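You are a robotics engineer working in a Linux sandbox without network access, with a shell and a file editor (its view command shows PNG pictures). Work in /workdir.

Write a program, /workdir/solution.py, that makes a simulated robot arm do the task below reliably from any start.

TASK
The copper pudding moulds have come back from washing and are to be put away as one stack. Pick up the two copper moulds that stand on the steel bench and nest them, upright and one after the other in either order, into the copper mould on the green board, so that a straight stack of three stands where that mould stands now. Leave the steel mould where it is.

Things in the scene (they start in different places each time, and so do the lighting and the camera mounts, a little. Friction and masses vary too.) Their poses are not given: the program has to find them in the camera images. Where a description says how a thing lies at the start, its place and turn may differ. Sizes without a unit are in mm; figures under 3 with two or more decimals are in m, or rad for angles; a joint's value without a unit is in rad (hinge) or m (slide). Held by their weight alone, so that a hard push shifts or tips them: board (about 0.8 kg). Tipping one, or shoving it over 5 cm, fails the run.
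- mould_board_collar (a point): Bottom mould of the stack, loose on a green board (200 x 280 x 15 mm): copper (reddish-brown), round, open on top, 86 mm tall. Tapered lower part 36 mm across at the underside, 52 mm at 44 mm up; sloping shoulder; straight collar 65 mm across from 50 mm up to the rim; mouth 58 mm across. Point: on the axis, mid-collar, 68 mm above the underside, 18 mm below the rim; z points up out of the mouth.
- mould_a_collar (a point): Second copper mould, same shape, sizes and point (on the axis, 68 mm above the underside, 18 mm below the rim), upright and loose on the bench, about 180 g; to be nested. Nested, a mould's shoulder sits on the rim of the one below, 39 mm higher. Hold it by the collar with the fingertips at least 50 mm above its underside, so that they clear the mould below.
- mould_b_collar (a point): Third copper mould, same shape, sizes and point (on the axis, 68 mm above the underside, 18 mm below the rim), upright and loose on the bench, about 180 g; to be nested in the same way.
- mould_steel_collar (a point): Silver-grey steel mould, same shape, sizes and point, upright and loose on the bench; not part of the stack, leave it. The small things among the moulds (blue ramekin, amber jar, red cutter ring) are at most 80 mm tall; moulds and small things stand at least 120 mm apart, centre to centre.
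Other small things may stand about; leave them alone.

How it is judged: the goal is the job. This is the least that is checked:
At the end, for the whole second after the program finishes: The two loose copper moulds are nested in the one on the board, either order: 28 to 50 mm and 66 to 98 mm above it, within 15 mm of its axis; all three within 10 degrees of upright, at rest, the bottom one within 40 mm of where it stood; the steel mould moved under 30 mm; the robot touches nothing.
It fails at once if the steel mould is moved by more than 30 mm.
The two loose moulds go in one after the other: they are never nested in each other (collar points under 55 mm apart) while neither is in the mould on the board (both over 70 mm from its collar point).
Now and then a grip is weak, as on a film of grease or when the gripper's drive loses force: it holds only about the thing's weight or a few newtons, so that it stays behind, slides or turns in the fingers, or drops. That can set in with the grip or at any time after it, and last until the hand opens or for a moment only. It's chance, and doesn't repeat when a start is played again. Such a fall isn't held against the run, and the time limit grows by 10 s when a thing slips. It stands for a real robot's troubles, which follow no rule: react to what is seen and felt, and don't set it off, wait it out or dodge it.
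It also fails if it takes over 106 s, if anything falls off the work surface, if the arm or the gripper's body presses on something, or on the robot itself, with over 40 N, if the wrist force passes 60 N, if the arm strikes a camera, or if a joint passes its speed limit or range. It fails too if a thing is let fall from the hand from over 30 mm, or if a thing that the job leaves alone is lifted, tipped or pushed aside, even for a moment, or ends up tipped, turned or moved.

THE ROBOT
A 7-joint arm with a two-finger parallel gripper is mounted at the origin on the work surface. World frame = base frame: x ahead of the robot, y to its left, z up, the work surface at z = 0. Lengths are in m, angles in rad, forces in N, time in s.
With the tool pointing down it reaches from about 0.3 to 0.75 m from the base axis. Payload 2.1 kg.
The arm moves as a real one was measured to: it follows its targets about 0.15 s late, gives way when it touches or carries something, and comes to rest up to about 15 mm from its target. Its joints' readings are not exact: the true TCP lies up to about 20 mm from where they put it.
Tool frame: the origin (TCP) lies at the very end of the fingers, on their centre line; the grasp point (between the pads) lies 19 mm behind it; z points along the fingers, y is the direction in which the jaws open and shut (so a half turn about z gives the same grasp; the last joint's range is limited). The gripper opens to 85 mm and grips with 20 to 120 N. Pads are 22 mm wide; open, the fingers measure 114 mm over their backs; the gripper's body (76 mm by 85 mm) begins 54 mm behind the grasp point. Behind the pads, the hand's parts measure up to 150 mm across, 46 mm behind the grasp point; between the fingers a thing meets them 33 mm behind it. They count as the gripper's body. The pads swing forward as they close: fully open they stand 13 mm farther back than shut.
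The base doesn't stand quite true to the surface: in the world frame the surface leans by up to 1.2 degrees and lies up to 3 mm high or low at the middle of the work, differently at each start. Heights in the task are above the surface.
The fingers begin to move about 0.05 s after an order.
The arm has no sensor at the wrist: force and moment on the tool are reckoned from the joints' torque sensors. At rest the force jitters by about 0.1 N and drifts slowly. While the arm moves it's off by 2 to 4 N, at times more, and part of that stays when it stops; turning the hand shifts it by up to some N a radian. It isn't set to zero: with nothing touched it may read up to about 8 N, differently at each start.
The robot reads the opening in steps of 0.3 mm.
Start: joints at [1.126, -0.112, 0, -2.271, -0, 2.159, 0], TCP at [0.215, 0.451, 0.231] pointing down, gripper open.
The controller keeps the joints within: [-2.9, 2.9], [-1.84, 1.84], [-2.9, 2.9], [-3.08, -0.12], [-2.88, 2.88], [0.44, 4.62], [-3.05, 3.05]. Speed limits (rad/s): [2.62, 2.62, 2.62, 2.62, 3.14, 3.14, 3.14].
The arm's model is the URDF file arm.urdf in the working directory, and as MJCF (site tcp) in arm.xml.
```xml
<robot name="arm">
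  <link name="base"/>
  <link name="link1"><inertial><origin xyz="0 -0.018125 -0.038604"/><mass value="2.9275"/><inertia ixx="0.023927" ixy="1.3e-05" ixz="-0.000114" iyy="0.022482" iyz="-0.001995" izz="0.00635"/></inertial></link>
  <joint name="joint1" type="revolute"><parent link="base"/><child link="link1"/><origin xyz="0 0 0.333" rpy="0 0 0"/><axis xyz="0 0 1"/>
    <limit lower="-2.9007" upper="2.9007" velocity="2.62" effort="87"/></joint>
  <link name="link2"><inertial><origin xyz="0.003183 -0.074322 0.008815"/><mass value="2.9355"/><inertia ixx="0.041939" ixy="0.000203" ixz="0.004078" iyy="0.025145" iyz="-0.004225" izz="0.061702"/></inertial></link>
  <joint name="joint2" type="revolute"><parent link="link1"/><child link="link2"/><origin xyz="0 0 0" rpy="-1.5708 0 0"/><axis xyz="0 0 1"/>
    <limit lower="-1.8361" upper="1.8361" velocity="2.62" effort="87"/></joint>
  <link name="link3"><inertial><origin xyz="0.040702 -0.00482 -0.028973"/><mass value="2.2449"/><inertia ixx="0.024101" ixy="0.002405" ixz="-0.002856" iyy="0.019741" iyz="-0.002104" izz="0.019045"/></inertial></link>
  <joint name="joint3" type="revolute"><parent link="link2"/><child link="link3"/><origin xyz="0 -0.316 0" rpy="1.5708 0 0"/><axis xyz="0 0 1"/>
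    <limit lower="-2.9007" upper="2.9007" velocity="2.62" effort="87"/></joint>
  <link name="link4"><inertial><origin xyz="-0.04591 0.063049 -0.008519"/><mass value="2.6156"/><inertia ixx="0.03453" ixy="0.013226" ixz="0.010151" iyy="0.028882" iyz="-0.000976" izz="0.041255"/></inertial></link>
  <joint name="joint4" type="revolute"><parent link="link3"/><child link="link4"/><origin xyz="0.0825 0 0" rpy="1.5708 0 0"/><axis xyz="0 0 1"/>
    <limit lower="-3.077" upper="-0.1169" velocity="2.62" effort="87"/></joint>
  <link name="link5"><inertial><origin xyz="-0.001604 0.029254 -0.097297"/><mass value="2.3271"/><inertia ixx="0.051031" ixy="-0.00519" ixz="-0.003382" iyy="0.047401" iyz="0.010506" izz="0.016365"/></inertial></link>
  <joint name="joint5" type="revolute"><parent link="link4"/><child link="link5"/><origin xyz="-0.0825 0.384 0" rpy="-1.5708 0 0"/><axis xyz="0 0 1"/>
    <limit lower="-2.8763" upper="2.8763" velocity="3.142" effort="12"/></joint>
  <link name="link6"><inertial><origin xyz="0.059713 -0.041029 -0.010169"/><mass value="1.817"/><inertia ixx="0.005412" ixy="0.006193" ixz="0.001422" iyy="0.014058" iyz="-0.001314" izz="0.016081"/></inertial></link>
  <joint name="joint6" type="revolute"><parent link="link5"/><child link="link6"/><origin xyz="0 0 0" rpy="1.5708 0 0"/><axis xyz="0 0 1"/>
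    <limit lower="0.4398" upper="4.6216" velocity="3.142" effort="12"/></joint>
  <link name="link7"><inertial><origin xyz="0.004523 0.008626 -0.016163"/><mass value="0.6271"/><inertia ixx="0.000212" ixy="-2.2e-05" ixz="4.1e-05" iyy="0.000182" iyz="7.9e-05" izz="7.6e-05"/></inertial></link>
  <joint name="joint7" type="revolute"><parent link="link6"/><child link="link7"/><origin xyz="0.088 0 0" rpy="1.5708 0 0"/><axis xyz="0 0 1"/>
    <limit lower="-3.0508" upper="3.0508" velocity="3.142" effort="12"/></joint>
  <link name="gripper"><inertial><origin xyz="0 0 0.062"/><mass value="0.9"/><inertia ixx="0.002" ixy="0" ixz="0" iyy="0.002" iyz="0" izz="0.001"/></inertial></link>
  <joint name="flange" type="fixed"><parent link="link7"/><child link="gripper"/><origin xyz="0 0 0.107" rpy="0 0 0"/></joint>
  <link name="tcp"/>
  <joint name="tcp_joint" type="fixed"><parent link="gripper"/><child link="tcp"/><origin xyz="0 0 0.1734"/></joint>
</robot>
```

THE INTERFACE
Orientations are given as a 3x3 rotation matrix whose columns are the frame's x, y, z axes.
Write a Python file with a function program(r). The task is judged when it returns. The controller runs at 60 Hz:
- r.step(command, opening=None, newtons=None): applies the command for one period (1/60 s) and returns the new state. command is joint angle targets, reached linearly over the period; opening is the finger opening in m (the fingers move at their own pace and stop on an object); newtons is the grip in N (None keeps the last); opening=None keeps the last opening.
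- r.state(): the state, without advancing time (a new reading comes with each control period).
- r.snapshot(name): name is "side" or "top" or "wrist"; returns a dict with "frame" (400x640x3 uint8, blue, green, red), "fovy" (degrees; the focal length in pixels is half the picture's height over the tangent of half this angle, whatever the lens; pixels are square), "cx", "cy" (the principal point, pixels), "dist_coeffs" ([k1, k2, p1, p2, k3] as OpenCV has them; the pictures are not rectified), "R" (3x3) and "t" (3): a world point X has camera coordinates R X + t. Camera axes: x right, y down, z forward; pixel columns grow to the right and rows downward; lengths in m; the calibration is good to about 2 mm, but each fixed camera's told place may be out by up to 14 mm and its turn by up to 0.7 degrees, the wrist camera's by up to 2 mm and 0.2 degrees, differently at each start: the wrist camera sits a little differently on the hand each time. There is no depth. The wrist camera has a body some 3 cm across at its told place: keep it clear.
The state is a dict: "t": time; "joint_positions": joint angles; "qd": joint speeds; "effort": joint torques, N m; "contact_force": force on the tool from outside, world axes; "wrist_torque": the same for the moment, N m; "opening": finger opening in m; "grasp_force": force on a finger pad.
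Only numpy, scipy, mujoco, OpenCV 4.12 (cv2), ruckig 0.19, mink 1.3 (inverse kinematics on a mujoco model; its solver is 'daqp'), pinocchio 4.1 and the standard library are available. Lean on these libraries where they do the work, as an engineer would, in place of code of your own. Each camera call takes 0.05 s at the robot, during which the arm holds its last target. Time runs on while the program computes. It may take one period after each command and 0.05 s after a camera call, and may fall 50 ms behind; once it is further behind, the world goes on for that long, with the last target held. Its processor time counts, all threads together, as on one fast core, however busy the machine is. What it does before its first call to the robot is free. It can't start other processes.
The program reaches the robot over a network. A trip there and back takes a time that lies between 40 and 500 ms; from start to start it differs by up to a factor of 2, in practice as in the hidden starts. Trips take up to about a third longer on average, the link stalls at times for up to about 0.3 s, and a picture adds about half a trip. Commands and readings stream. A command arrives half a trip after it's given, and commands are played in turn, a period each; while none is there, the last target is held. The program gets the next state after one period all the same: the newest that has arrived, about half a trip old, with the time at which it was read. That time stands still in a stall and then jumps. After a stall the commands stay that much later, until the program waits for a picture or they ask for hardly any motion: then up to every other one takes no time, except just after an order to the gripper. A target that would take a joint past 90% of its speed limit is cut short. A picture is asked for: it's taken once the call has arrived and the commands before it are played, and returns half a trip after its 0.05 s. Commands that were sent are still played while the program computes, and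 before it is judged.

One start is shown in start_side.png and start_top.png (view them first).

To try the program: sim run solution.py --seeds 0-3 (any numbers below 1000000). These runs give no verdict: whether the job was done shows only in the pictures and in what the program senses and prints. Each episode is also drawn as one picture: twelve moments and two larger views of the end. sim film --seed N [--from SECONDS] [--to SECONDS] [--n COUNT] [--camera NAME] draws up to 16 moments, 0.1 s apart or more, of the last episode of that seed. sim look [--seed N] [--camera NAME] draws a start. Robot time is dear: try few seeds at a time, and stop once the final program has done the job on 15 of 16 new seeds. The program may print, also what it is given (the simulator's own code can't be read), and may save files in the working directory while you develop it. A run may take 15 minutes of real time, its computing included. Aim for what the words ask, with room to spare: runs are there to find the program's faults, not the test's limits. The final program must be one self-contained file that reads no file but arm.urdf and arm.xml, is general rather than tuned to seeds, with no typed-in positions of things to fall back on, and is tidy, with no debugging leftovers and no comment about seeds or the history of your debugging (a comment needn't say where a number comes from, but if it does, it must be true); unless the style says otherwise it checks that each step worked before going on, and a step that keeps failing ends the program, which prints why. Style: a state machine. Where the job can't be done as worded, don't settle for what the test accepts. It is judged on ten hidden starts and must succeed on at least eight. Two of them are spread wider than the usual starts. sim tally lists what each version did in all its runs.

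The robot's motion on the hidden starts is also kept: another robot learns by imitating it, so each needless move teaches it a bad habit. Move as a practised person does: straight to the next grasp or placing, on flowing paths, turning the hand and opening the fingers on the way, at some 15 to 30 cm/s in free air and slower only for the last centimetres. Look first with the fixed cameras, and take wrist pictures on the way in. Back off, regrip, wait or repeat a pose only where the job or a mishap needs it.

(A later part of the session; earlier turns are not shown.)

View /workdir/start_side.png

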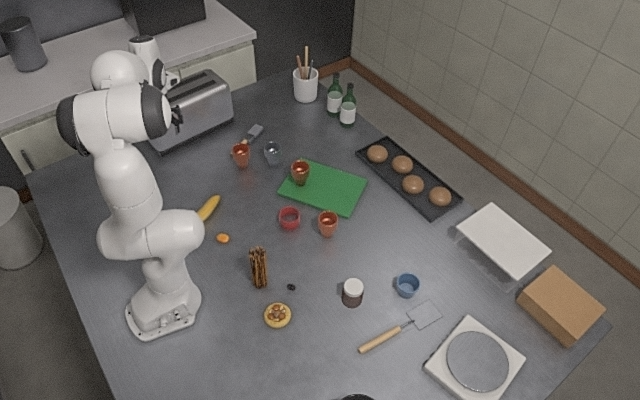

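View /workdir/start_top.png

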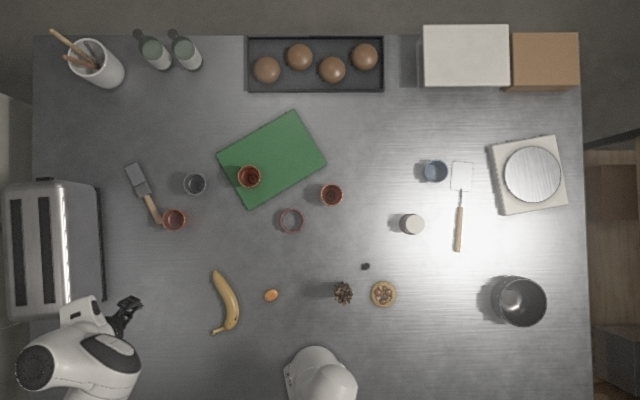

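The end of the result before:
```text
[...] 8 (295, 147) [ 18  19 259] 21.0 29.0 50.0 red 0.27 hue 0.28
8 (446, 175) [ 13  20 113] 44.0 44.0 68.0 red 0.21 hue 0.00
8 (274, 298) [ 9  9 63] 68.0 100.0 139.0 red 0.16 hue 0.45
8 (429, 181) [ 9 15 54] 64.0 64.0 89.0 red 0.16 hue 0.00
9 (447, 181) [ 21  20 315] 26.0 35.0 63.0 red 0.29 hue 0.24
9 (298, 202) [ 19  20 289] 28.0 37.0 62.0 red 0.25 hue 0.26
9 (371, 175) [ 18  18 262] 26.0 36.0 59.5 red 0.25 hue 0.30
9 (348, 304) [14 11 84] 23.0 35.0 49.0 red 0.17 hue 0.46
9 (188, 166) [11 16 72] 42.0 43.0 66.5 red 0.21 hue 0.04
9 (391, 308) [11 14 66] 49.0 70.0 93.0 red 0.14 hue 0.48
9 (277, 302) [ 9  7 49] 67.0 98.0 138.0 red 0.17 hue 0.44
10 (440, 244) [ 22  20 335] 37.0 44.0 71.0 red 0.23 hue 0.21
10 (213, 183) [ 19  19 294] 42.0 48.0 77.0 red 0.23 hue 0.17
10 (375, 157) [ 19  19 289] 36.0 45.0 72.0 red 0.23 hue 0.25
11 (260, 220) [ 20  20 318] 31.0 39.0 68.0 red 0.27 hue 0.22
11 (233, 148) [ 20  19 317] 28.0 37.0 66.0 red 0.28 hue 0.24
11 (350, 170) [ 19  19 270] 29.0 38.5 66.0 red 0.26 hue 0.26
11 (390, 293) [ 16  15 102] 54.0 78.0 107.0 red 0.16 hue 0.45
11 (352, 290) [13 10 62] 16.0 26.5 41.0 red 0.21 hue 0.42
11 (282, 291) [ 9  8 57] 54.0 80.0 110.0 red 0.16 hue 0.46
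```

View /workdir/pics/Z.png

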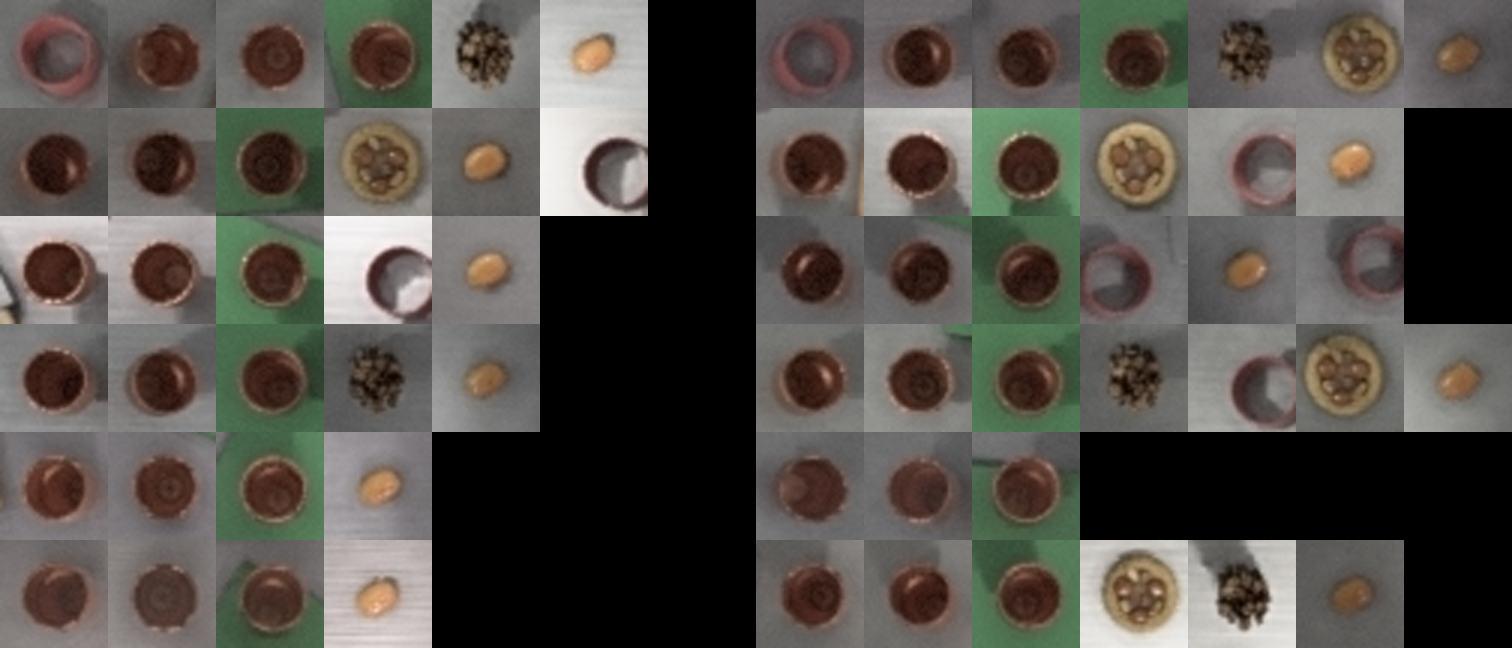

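```bash
cd /workdir; cat > rec.py <<'E'


# ---- development recorder (not part of the solution) ----
_inner = program
def program(r):
    import pickle, time
    log = {'steps': [], 'snaps': []}
    class W:
        def state(self): return r.state()
        def step(self, q, opening=None, newtons=None):
            s = r.step(q, opening, newtons); log['steps'].append((np.array(q), opening, s)); return s
        def snapshot(self, n):
            c = r.snapshot(n); log['snaps'].append((n, len(log['steps']), c, r.state())); return c
    name = '/workdir/data/r_%d.pkl' % (time.time_ns() // 1000 % 10**11)
    print('log', name)
    try:
        _inner(W())
    finally:
        pickle.dump(log, open(name, 'wb'))
E
cat > probe1.py <<'E'
import numpy as np, cv2, mujoco, mink
np.set_printoptions(precision=4,suppress=True)
m=mujoco.MjModel.from_xml_path('arm.xml');d=mujoco.MjData(m)
def fk(q):
    d.qpos[:]=q;mujoco.mj_kinematics(m,d);return d.site_xpos[0].copy(),d.site_xmat[0].reshape(3,3).copy()
def down(y): return np.array([[np.cos(y),np.sin(y),0],[np.sin(y),-np.cos(y),0],[0,0,-1]])
def program(r):
    q=r.state()['joint_positions']; cfg=mink.Configuration(m); cfg.update(q)
    ft=mink.FrameTask('tcp','site',1.,1.); pt=mink.PostureTask(m,np.array([0,0,.02,0,0,0,0])); pt.set_target(q)
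    c=r.snapshot('top'); r.snapshot('side')
    b=cv2.GaussianBlur(c['frame'],(0,0),1.).astype(float)+1;B,G,R=b.transpose(2,0,1)
    h=(G-B)/np.maximum(R-B,1);mk=(((R-G)/(R+G)>.12)&(h>.1)&(h<.36)).astype(np.uint8)
    n,l,st,ce=cv2.connectedComponentsWithStats(mk);f=200/np.tan(np.radians(c['fovy']/2));P=[]
    for k in np.argsort(-st[1:,4])[:3]+1:
        v=c['R'].T@[(ce[k,0]-c['cx'])/f,(ce[k,1]-c['cy'])/f,1];C=-c['R'].T@c['t'];P.append(C+v*(.08-C[2])/v[2])
    P.sort(key=lambda p:-p[1]);print(P)
    cur=[fk(q)[0],1.126]
    def go(p,y,T,hold=0):
        p0,y0=cur;N=int(T*60)
        for i in range(N+int(hold*60)):
            s=min(1,(i+1)/N);s=s**3*(10-15*s+6*s*s)
            ft.set_target(mink.SE3.from_rotation_and_translation(mink.SO3.from_matrix(down(y0+(y-y0)*s)),p0+(p-p0)*s))
            for _ in range(2): cfg.integrate_inplace(mink.solve_ik(cfg,[ft,pt],1/60,'daqp',damping=1e-6),1/60)
            r.step(cfg.q)
        cur[:]=[p,y]
    for p in P:
        y=np.arctan2(p[1],p[0]);g=np.array([p[0],p[1],.17])
        go(g,y,.8+np.linalg.norm(g-cur[0])/.25); r.snapshot('wrist'); go(g,y,.6); r.snapshot('wrist')
        go(g-[0,0,.04],y,.7,.6); r.snapshot('wrist'); go(g-[0,0,.04]+[0,.005,0],y,.4,.5); go(g,y,.5)
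E
cat probe1.py rec.py > dev.py; sim run dev.py --seeds 0-2
```

```text
seed 0: ran (22.17 s)
  peaks (forces smoothed over 0.04 s; joint_speed as a share of its limit): {'wrist_N': 1.31, 'joint_speed': 0.23}
  printed:
    log /workdir/data/r_14757901237.pkl
    [array([0.5872, 0.3628, 0.08  ]), array([0.61  , 0.1351, 0.08  ]), array([ 0.5062, -0.3018,  0.08  ])]
seed 1: ran (23.47 s)
  peaks (forces smoothed over 0.04 s; joint_speed as a share of its limit): {'wrist_N': 1.36, 'joint_speed': 0.35}
  printed:
    log /workdir/data/r_14757901836.pkl
    [array([0.6046, 0.2677, 0.08  ]), array([0.432 , 0.1091, 0.08  ]), array([ 0.4926, -0.3496,  0.08  ])]
seed 2: ran (22.18 s)
  peaks (forces smoothed over 0.04 s; joint_speed as a share of its limit): {'wrist_N': 1.39, 'joint_speed': 0.39}
  printed:
    log /workdir/data/r_14757901445.pkl
    [array([ 0.4757, -0.0772,  0.08  ]), array([ 0.3622, -0.2483,  0.08  ]), array([ 0.6135, -0.3532,  0.08  ])]
seed 0 drawn, picture: /workdir/pics/film_15_0.png
seed 1 drawn, picture: /workdir/pics/film_15_1.png
seed 2 drawn, picture: /workdir/pics/film_15_2.png
3 run
```

```bash
cd /workdir; cat > v2.py <<'E'
import pickle,glob,numpy as np,cv2
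from probe1 import fk
import matplotlib; matplotlib.use('Agg'); import matplotlib.pyplot as plt
E
python v2.py; cat > v2.py <<'E'
import pickle,glob,numpy as np,cv2
from probe1 import fk
np.set_printoptions(precision=1,suppress=True,linewidth=170)
ims=[]
for j,f in enumerate(sorted(glob.glob('data/r_*.pkl'))):
    L=pickle.load(open(f,'rb'))
    W=[s for s in L['snaps'] if s[0]=='wrist']
    ims+= [W[i][2]['frame'] for i in (0,5,7)]
    for n,k,c,s in W:
        p,R=fk(s['joint_positions']);C=-c['R'].T@c['t'];print(k,s['t'],R.T@(C-p)*1e3,(p-fk(L['steps'][k-1][0])[0])*1e3)
    if j==2 or j==0:
      for i,(q,o,s) in enumerate(L['steps'][:520]):
        if i%10==0: print(i,'%.2f'%s['t'],fk(q)[0]*1e3,(fk(s['joint_positions'])[0]-fk(q)[0])*1e3,(s['joint_positions']-q)*1e3,s['contact_force'])
cv2.imwrite('pics/W.png',np.vstack([np.hstack(ims[i:i+3]) for i in (0,3,6)]))
E
python v2.py
```

View /workdir/pics/W.png

```text
140 3.3917 [ -76.1  -23.4 -142.4] [ 1.4  0.2 -2.9]
176 4.4 [ -74.1  -23.4 -142.5] [ 1.3  0.2 -2.5]
254 6.0583 [ -74.1  -23.4 -142.5] [-2.4 -2.3 -3.9]
440 9.5417 [ -73.7  -23.9 -142.6] [ 1.7 -0.7 -4. ]
476 10.525 [ -74.1  -23.4 -142.5] [ 1.7 -0.4 -4. ]
554 12.2333 [ -74.1  -23.4 -142.5] [-2.1 -1.4 -3.5]
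793 16.5833 [ -74.9  -23.7 -142.5] [-3.6  0.9 -1.8]
829 17.5417 [ -74.1  -23.4 -142.5] [-3.2  1.4 -1.7]
907 19.2417 [ -74.1  -23.4 -142.5] [-2.2  0.4 -4.1]
0 0.68 [215.1 451.3 230. ] [-0. -0. -0.] [ 0.   1.7 -0.   2.6 -0.  -3.2 -0.1] [ 2.   2.2 -4.1]
10 0.83 [216.7 451.  229.8] [-1.6  0.4  0.3] [ 3.2  0.4 -0.   1.8  0.  -3.8  0.7] [ 2.   2.2 -4. ]
20 0.99 [225.  449.  228.4] [-9.9  2.3  1.6] [19.8 -6.5 -0.  -2.6  0.  -6.5  4.5] [ 2.3  2.3 -4.1]
30 1.18 [243.3 444.6 225.5] [-28.2   6.6   4. ] [ 55.9 -22.4  -0.  -13.9   0.  -12.2  12.5] [ 2.3  2.3 -3.9]
40 1.33 [272.3 437.7 220.8] [-54.7  12.1   7.7] [106.  -51.3  -0.  -36.8   0.  -20.   23.7] [-0.1  3.4 -3.3]
50 1.50 [311.  428.5 214.6] [-80.4  14.5  11.4] [149.  -93.5  -1.1 -76.6   0.  -26.6  35.4] [-0.6  4.8 -4.6]
60 1.67 [356.8 417.6 207.2] [-100.9   16.9   15.1] [ 179.  -141.6   -4.3 -128.9    0.   -20.3   36.8] [-1.3  4.9 -5.1]
70 1.82 [406.1 405.9 199.2] [-118.3   20.3   18.6] [ 198.7 -189.5   -7.1 -187.2    0.    -6.6   26.1] [ 0.6  3.2 -4.6]
80 2.01 [455.1 394.3 191.3] [-117.1   19.1   18.9] [ 181.3 -214.3   -9.7 -232.5    0.    17.     5.9] [-0.8  3.2 -4.4]
90 2.16 [499.7 383.6 184.1] [-118.3   18.7   19.3] [ 168.7 -237.6  -11.2 -277.8    0.    40.8  -11.1] [ 1.6  3.1 -4.9]
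100 2.33 [536.6 374.9 178.2] [-103.1   15.4   16.9] [ 135.6 -229.1  -12.1 -288.5    0.    65.   -24.1] [ 2.   2.6 -5.4]
110 2.51 [563.5 368.5 173.8] [-81.8  12.3  12.6] [ 102.3 -200.8  -12.2 -272.8    0.    87.7  -34.9] [ 1.6  1.7 -4.1]
120 2.67 [579.7 364.6 171.2] [-57.5   8.9   8.2] [  71.9 -161.1  -12.2 -234.6    0.1  103.   -42.1] [ 1.9  3.1 -4.6]
130 2.84 [586.3 363.  170.1] [-30.4   3.3   2.8] [  40.7 -101.7  -12.2 -160.9    0.1   90.6  -44.3] [ 2.1  1.5 -5. ]
140 3.41 [587.2 362.8 170. ] [ 1.4  0.2 -2.8] [ 11.3 -10.7 -12.2 -30.2   0.1  41.6 -22.6] [ 1.5  1.3 -4. ]
150 3.56 [587.2 362.8 170. ] [ 1.4  0.2 -2.5] [ 11.3 -10.7 -12.2 -29.3   0.1  40.1 -21.9] [ 1.2  1.8 -4. ]
160 3.74 [587.2 362.8 170. ] [ 1.3  0.2 -2.5] [ 11.3 -10.7 -12.2 -29.2   0.1  39.9 -21.8] [ 1.2  1.8 -4.4]
170 3.91 [587.2 362.8 170. ] [ 1.3  0.2 -2.5] [ 11.3 -10.7 -12.2 -29.2   0.1  39.9 -21.7] [ 1.4  1.7 -4.3]
180 4.49 [587.2 362.8 169.4] [ 1.3  0.2 -2. ] [ 11.3 -11.3 -12.2 -28.7   0.1  38.8 -21.7] [ 1.4  1.8 -4.5]
190 4.65 [587.2 362.8 160.1] [1.3 0.2 7.3] [ 11.3 -21.1 -12.2 -19.6   0.1  19.9 -21.7] [ 1.4  1.8 -4.4]
200 4.83 [587.2 362.8 143. ] [ 1.3  0.2 24.4] [ 11.3 -40.4 -12.2  -4.9   0.1 -14.2 -21.7] [ 1.4  1.8 -4.3]
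210 4.99 [587.2 362.8 131.4] [ 0.4 -0.4 31.7] [ 11.3 -48.3 -12.2   3.5   0.1 -36.8 -21.7] [ 3.   1.9 -2.7]
220 5.12 [587.2 362.8 130. ] [-2.2 -2.  21. ] [ 11.3 -32.6 -12.2   4.5   0.1 -39.5 -21.6] [ 4.2  1.7 -3. ]
230 5.32 [587.2 362.8 130. ] [-3.6 -3.   1.4] [ 11.3  -2.1 -12.2   4.5   0.1 -24.8 -21.6] [ 4.4  2.3 -5.4]
240 5.49 [587.2 362.8 130. ] [-2.9 -2.6 -4.2] [ 11.3   7.2 -12.2   4.5   0.1 -15.1 -21.6] [ 3.6  0.7 -2.9]
250 5.66 [587.2 362.8 130. ] [-2.4 -2.3 -3.9] [ 11.3   7.1 -12.2   4.7   0.1 -13.7 -21.5] [ 3.3  0.9 -3.7]
260 6.19 [587.2 363.6 130. ] [-2.4 -3.  -3.9] [ 10.3   5.9 -12.2   2.7   0.1 -12.8 -22.5] [ 3.4  0.9 -3.8]
270 6.36 [587.2 367.1 130. ] [-2.4 -6.5 -3.9] [  6.    0.1 -12.2  -6.9   0.1  -9.  -26.7] [ 3.5  0.9 -3.8]
280 6.53 [587.2 367.8 130. ] [-2.5 -7.1 -3.9] [  5.1  -1.2 -12.   -9.    0.1  -8.  -27.4] [ 3.6  0.6 -3.9]
290 6.69 [587.2 367.8 130. ] [-3.3 -4.7 -3.3] [  5.1  -1.2  -8.4  -7.6   0.1  -8.  -24.2] [ 4.1  1.6 -4.9]
300 6.85 [587.2 367.8 130. ] [-3.6 -2.9 -2.6] [  5.1  -1.2  -5.9  -6.1   0.1  -8.  -22. ] [ 3.1  1.3 -5.6]
310 7.03 [587.2 367.8 130.3] [-3.6 -2.9 -3. ] [  5.2  -0.7  -5.9  -6.2   0.1  -7.4 -21.9] [ 3.   1.3 -5.8]
320 7.17 [587.2 365.9 145.1] [ -3.6  -1.  -17.7] [  7.4  20.2  -5.9 -11.9   0.1  19.2 -19.7] [ 3.   1.5 -5.4]
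330 7.36 [587.2 363.3 166.5] [ -3.5   1.7 -39. ] [ 10.7  48.5  -5.9 -23.5   0.1  59.4 -16.4] [ 2.9  1.3 -5.9]
340 7.51 [587.2 362.8 170. ] [  0.2   4.5 -37.1] [ 11.2  51.2  -5.9 -16.3   0.1  66.  -15.8] [ 3.6  2.7 -6.4]
350 7.67 [587.6 359.  170. ] [  5.6  10.2 -17.2] [ 14.1  35.1  -5.9   5.7   0.1  49.5 -16.5] [ 3.2  2.7 -6.4]
360 7.86 [589.  344.8 170. ] [ 3.4 21.8 -0.4] [ 30.4  28.7  -5.9  39.6   0.1  10.8 -18.5] [ 4.8  1.6 -4.2]
370 8.03 [591.6 318.3 170. ] [ 0.1 46.2 -1.7] [ 64.3  61.8  -5.9  89.6   0.  -10.7 -21.5] [ 3.9  3.5 -4.2]
380 8.19 [595.3 281.9 170. ] [-0.3 71.9 -4.7] [100.  101.7  -5.9 145.5   0.  -33.4 -23.8] [ 3.3  3.6 -4.2]
390 8.35 [599.4 240.6 170. ] [ 0.3 91.6 -6.9] [130.3 128.6  -6.3 182.8   0.  -53.9 -24.1] [ 4.   3.2 -5.4]
400 8.51 [603.4 200.6 170. ] [ -1.1 100.8  -6.2] [150.9 128.8  -7.8 185.7   0.  -69.1 -22.3] [ 4.5  5.4 -5. ]
410 8.69 [606.7 167.7 170. ] [-1.6 85.7 -4.6] [137.2 102.3 -10.2 150.    0.  -73.5 -19.5] [ 4.   3.  -4.5]
420 8.86 [608.9 146.  170. ] [-0.6 63.9 -4.3] [108.3  74.8 -11.2 108.1   0.  -60.6 -17.1] [ 4.8  2.1 -3.7]
430 9.03 [609.9 136.5 170. ] [ 0.4 37.3 -4.3] [ 68.7  51.3 -11.2  71.7   0.  -46.7 -16. ] [ 3.6  1.1 -5.6]
440 9.55 [610.  135.1 170. ] [ 1.7 -0.7 -4. ] [  9.6  25.1 -10.9  31.9   0.  -29.4 -15.8] [ 4.5  1.7 -5.5]
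450 9.73 [610.  135.1 170. ] [ 1.7 -0.4 -4. ] [  9.6  25.1 -10.5  31.6   0.  -29.  -15.8] [ 4.4  0.9 -5.2]
460 9.88 [610.  135.1 170. ] [ 1.7 -0.4 -4. ] [  9.6  25.1 -10.5  31.6   0.  -28.9 -15.8] [ 4.4  0.8 -5. ]
470 10.06 [610.  135.1 170. ] [ 1.7 -0.4 -4. ] [  9.6  25.1 -10.5  31.6   0.  -28.9 -15.8] [ 4.3  0.8 -4.9]
480 10.59 [610.  135.1 169.4] [ 1.7 -0.4 -3.5] [  9.6  24.4 -10.5  32.2   0.  -30.1 -15.8] [ 4.4  0.9 -4.9]
490 10.78 [610.  135.1 160.1] [ 1.7 -0.4  5.8] [  9.6  12.6 -10.5  40.4   0.  -50.2 -15.8] [ 4.4  0.9 -4.8]
500 10.94 [610.  135.1 143. ] [ 1.6 -0.4 22.7] [  9.6 -10.5 -10.5  53.1   0.  -86.  -15.8] [ 4.5  1.  -4.9]
510 11.09 [610.  135.1 131.4] [ 0.1 -0.8 30.4] [  9.6 -27.1 -10.5  50.    0.  -99.  -15.8] [ 4.7  0.6 -3.5]
190 4.1417 [ -75.1  -23.2 -142.7] [-5.   0.8 -1.4]
226 5.075 [ -74.1  -23.4 -142.5] [-5.   1.1 -1.4]
304 6.7917 [ -74.1  -23.4 -142.5] [-2.8  0.4 -3.6]
485 10.275 [ -74.2  -25.7 -142.5] [ 4.4 -2.6 -4.2]
521 11.2333 [ -74.1  -23.4 -142.5] [ 4.4 -2.6 -4.2]
599 12.8917 [ -74.1  -23.4 -142.5] [-2.7  2.1 -3.2]
796 16.575 [ -77.7  -23.4 -142.5] [ 0.6 -1.8 -3.3]
832 17.55 [ -74.1  -23.4 -142.5] [ 0.6 -1.8 -2.6]
910 19.2417 [ -74.1  -23.4 -142.5] [-3.3  0.5 -3.9]
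152 3.7833 [ -75.3  -23.1 -142.3] [ 1.3 -0.  -2.7]
188 4.8417 [ -74.1  -23.4 -142.5] [ 1.3  0.  -2.5]
266 6.625 [ -74.1  -23.4 -142.5] [-2.8 -1.9 -3.9]
454 10.2083 [ -71.6  -23.8 -142.5] [-1.5  0.9 -2.2]
490 11.2833 [ -74.1  -23.4 -142.5] [-1.3  1.  -2.2]
568 13.0 [ -74.1  -23.4 -142.5] [-3.5  0.3 -3.1]
811 17.6 [ -75.3  -23.1 -142.4] [ 0.6 -1.6 -2.6]
847 18.6417 [ -74.1  -23.4 -142.5] [ 0.6 -1.5 -2.6]
925 20.45 [ -74.1  -23.4 -142.5] [-3.   0.9 -4.1]
0 0.78 [215.1 451.4 230. ] [-0.  0.  0.] [ 0.   1.8 -0.   2.6 -0.  -3.3 -0.1] [-0.2 -3.3 -1.2]
10 0.92 [216.4 450.7 229.8] [-1.3  0.6  0.2] [ 2.9  1.5 -0.   2.8 -0.  -3.8  0.4] [-0.1 -3.3 -1. ]
20 1.10 [223.3 447.5 228.7] [-8.3  3.9  1.3] [18.3 -0.1  0.   4.  -0.  -6.5  3.1] [-0.2 -3.3 -1. ]
30 1.27 [238.8 440.1 226.4] [-23.8  11.1   3.3] [ 52.5  -4.3  -0.    5.1  -0.  -12.4   9.1] [-0.1 -3.  -0.5]
40 1.43 [263.9 428.3 222.5] [-48.4  22.7   6.7] [106.5 -14.8  -0.    2.7  -0.  -21.5  18.5] [-1.  -2.4  0.1]
50 1.61 [298.1 412.2 217.2] [-73.6  34.1  10.9] [160.4 -35.2  -0.4  -9.   -0.  -32.5  30.1] [-1.3 -1.2 -1.2]
60 1.77 [339.6 392.6 210.8] [-96.4  43.1  14.6] [207.1 -67.7  -3.3 -36.2   0.  -43.3  40.2] [-2.  -1.6 -1.3]
70 1.92 [385.9 370.8 203.7] [-122.    53.1   18.3] [ 253.5 -114.9   -5.1  -83.2    0.   -46.6   41.5] [-2.3 -2.3 -0. ]
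80 2.11 [433.8 348.2 196.3] [-129.5   53.7   18.6] [ 255.2 -164.2   -9.  -148.8    0.   -25.9   24.8] [-1.1 -2.6  0. ]
90 2.27 [480.1 326.4 189.2] [-133.1   53.5   19.8] [ 245.1 -207.   -11.6 -209.8    0.    -2.7    4.4] [-2.6 -2.5 -0.4]
100 2.44 [521.6 306.8 182.8] [-128.4   50.5   19.9] [ 219.1 -230.6  -13.2 -253.3    0.    20.9  -14.9] [-1.9 -1.5 -1.1]
110 2.61 [555.8 290.7 177.5] [-115.4   43.8   17.9] [ 182.  -230.5  -14.  -272.4    0.1   41.7  -29.4] [-2.6 -2.6 -1.1]
120 2.77 [580.9 278.9 173.7] [-94.7  34.7  14.5] [ 139.9 -207.6  -14.2 -261.8    0.1   58.5  -40.7] [-3.4 -2.4 -0.8]
130 2.93 [596.4 271.6 171.3] [-70.6  25.1  10.2] [ 101.  -169.6  -14.2 -227.7    0.1   70.7  -48.7] [-3.1 -2.6 -0. ]
140 3.10 [603.3 268.3 170.2] [-42.5  14.7   5. ] [  63.5 -116.8  -14.2 -169.6    0.1   76.7  -52. ] [-3.1 -2.7 -1.3]
150 3.27 [604.6 267.7 170. ] [-18.3   5.5   0.3] [  33.8  -63.4  -14.2 -103.9    0.1   69.3  -43.3] [-2.5 -3.  -0.7]
160 3.93 [604.6 267.7 170. ] [ 1.3  0.  -2.5] [ 13.2  -9.8 -13.8 -27.7   0.1  40.1 -21.9] [-2.8 -2.1 -2.4]
170 4.10 [604.6 267.7 170. ] [ 1.3  0.  -2.5] [ 13.2  -9.8 -13.8 -27.7   0.1  40.  -21.7] [-3.  -2.  -2.7]
180 4.26 [604.6 267.7 170. ] [ 1.3  0.  -2.5] [ 13.2  -9.8 -13.8 -27.7   0.1  40.  -21.7] [-3.  -2.1 -2.6]
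190 4.89 [604.6 267.7 169.9] [ 1.3  0.  -2.4] [ 13.2 -10.  -13.8 -27.6   0.1  39.7 -21.7] [-3.1 -2.  -2.6]
200 5.08 [604.6 267.7 163. ] [1.3 0.  4.5] [ 13.2 -17.9 -13.8 -21.1   0.1  25.3 -21.7] [-3.1 -2.1 -2.6]
210 5.19 [604.6 267.7 146.5] [ 1.3  0.  21. ] [ 13.2 -37.9 -13.8  -7.3   0.1  -8.5 -21.7] [-3.1 -2.1 -2.5]
220 5.39 [604.6 267.7 132.8] [ 1.1 -0.  34.1] [ 13.2 -54.8 -13.8   2.4   0.1 -36.  -21.7] [-2.6 -2.5 -1. ]
230 5.55 [604.6 267.7 130. ] [-0.6 -0.8 29.5] [ 13.2 -47.5 -13.8   4.2   0.1 -41.5 -21.6] [-0.7 -2.8  0.6]
240 5.72 [604.6 267.7 130. ] [-4.2 -2.5 13.3] [ 13.2 -22.5 -13.8   4.2   0.1 -39.4 -21.6] [-1.3 -3.1  1.3]
250 5.90 [604.6 267.7 130. ] [-3.7 -2.3 -1.7] [ 13.2   2.8 -13.8   4.2   0.1 -20.1 -21.6] [-2.5 -2.4 -0.2]
260 6.06 [604.6 267.7 130. ] [-3. -2. -4.] [ 13.2   7.2 -13.8   4.4   0.1 -14.6 -21.6] [-2.3 -3.1  0.6]
270 6.70 [604.6 268.  130. ] [-2.8 -2.2 -3.9] [ 12.8   6.8 -13.8   3.8   0.1 -13.3 -21.9] [-3.1 -3.   0.2]
280 6.88 [604.6 271.3 130. ] [-2.8 -5.5 -3.9] [  8.2   2.9 -13.8  -2.5   0.1 -10.9 -26.5] [-3.  -2.9  0.3]
290 7.00 [604.6 272.7 130. ] [-2.8 -6.9 -3.9] [  6.3   1.2 -13.8  -5.2   0.1  -9.9 -28.4] [-2.9 -2.9  0.3]
300 7.21 [604.6 272.7 130. ] [-2.9 -6.3 -3.9] [  6.3   1.2 -12.8  -5.1   0.1  -9.6 -27.4] [-3.  -4.   0.2]
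310 7.38 [604.6 272.7 130. ] [-3.7 -3.1 -3.3] [  6.3   1.2  -8.1  -3.8   0.1  -9.6 -23.1] [-1.6 -5.2  0.1]
320 7.53 [604.6 272.7 130. ] [-3.8 -2.2 -3. ] [  6.3   1.3  -6.8  -3.1   0.1  -9.6 -21.9] [-2.7 -4.9 -0.8]
330 7.70 [604.6 271.4 140.5] [ -3.8  -0.9 -13.5] [  8.1  16.6  -6.8  -7.7   0.1  10.3 -20.1] [-2.2 -4.8 -0.9]
340 7.88 [604.6 268.5 163.5] [ -3.8   2.  -36.5] [ 12.1  48.3  -6.8 -20.9   0.1  55.2 -16.1] [-2.  -4.7 -0.8]
350 8.04 [604.6 267.7 170. ] [ -2.9   3.2 -42.1] [ 13.2  56.8  -6.8 -23.4   0.1  68.2 -15. ] [-2.6 -5.  -1.1]
360 8.21 [602.9 266.1 170. ] [  6.2   7.3 -29. ] [ 13.2  52.6  -6.8   0.5   0.1  63.2 -15.5] [-1.9 -2.4 -3.2]
370 8.38 [594.4 258.3 170. ] [16.7 13.3 -6.8] [ 15.2  53.3  -6.8  58.5   0.1  16.9 -18.2] [-1.4 -2.2 -1.6]
380 8.54 [576.9 242.2 170. ] [32.8 28.1 -0.5] [ 26.8 106.7  -6.8 156.4   0.1 -29.2 -22.9] [-1.2 -2.8 -2. ]
390 8.72 [551.5 218.9 170. ] [55.5 49.  -4.1] [ 44.7 196.8  -6.8 280.5   0.1 -71.4 -28.1] [-1.1 -1.8 -0.4]
400 8.88 [521.4 191.2 170. ] [77.3 67.1 -8.1] [  62.8  283.3   -6.8  391.     0.  -112.   -31.4] [-0.2 -1.4 -0.9]
410 9.04 [490.8 163.1 170. ] [87.4 75.  -7.8] [  76.8  326.7   -6.8  440.5    0.  -142.7  -30.4] [ 0.9 -1.3 -2.1]
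420 9.17 [464.2 138.7 170. ] [93.7 80.1 -6.3] [  90.5  348.7   -6.8  455.5   -0.  -145.7  -24.5] [ 0.3 -1.6 -1.3]
430 9.37 [445. 121. 170.] [74.6 62.8 -6. ] [  81.6  287.1   -6.8  352.2   -0.  -110.9  -17.4] [-0.2 -2.7 -1.5]
440 9.54 [434.7 111.6 170. ] [51.2 42.6 -5.7] [ 62.9 210.5  -6.8 243.4  -0.  -79.2 -13.2] [-0.9 -1.4 -1. ]
450 9.72 [432.  109.1 170. ] [25.8 21.6 -4.7] [ 37.3 123.3  -6.8 136.2  -0.  -55.2 -12. ] [-2.  -1.9 -0.5]
460 10.34 [432.  109.1 170. ] [-1.3  1.  -2.2] [  9.1  17.2  -6.8  18.2  -0.  -25.3 -12. ] [ 0.2 -3.  -0.9]
470 10.51 [432.  109.1 170. ] [-1.3  1.  -2.2] [  9.2  17.2  -6.8  18.2  -0.  -25.2 -12. ] [ 0.3 -2.8 -0.7]
480 10.67 [432.  109.1 170. ] [-1.3  1.  -2.2] [  9.1  17.2  -6.8  18.2  -0.  -25.1 -12. ] [ 0.2 -2.8 -0.7]
490 11.29 [432.  109.1 170. ] [-1.3  1.  -2.2] [  9.2  17.1  -6.8  18.2  -0.  -25.2 -12. ] [ 0.5 -3.  -0.9]
500 11.47 [432.  109.1 165.3] [-1.3  1.   2.5] [  9.1   8.5  -6.8  22.9  -0.  -38.5 -12. ] [ 0.4 -3.  -0.8]
510 11.63 [432.  109.1 150. ] [-1.3  1.  17.8] [  9.1 -21.4  -6.8  37.2  -0.  -82.7 -12. ] [ 0.4 -2.9 -0.8]
Traceback (most recent call last):
  File "/workdir/v2.py", line 3, in <module>
    import matplotlib; matplotlib.use('Agg'); import matplotlib.pyplot as plt
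    ^^^^^^^^^^^^^^^^^
ModuleNotFoundError: No module named 'matplotlib'
```

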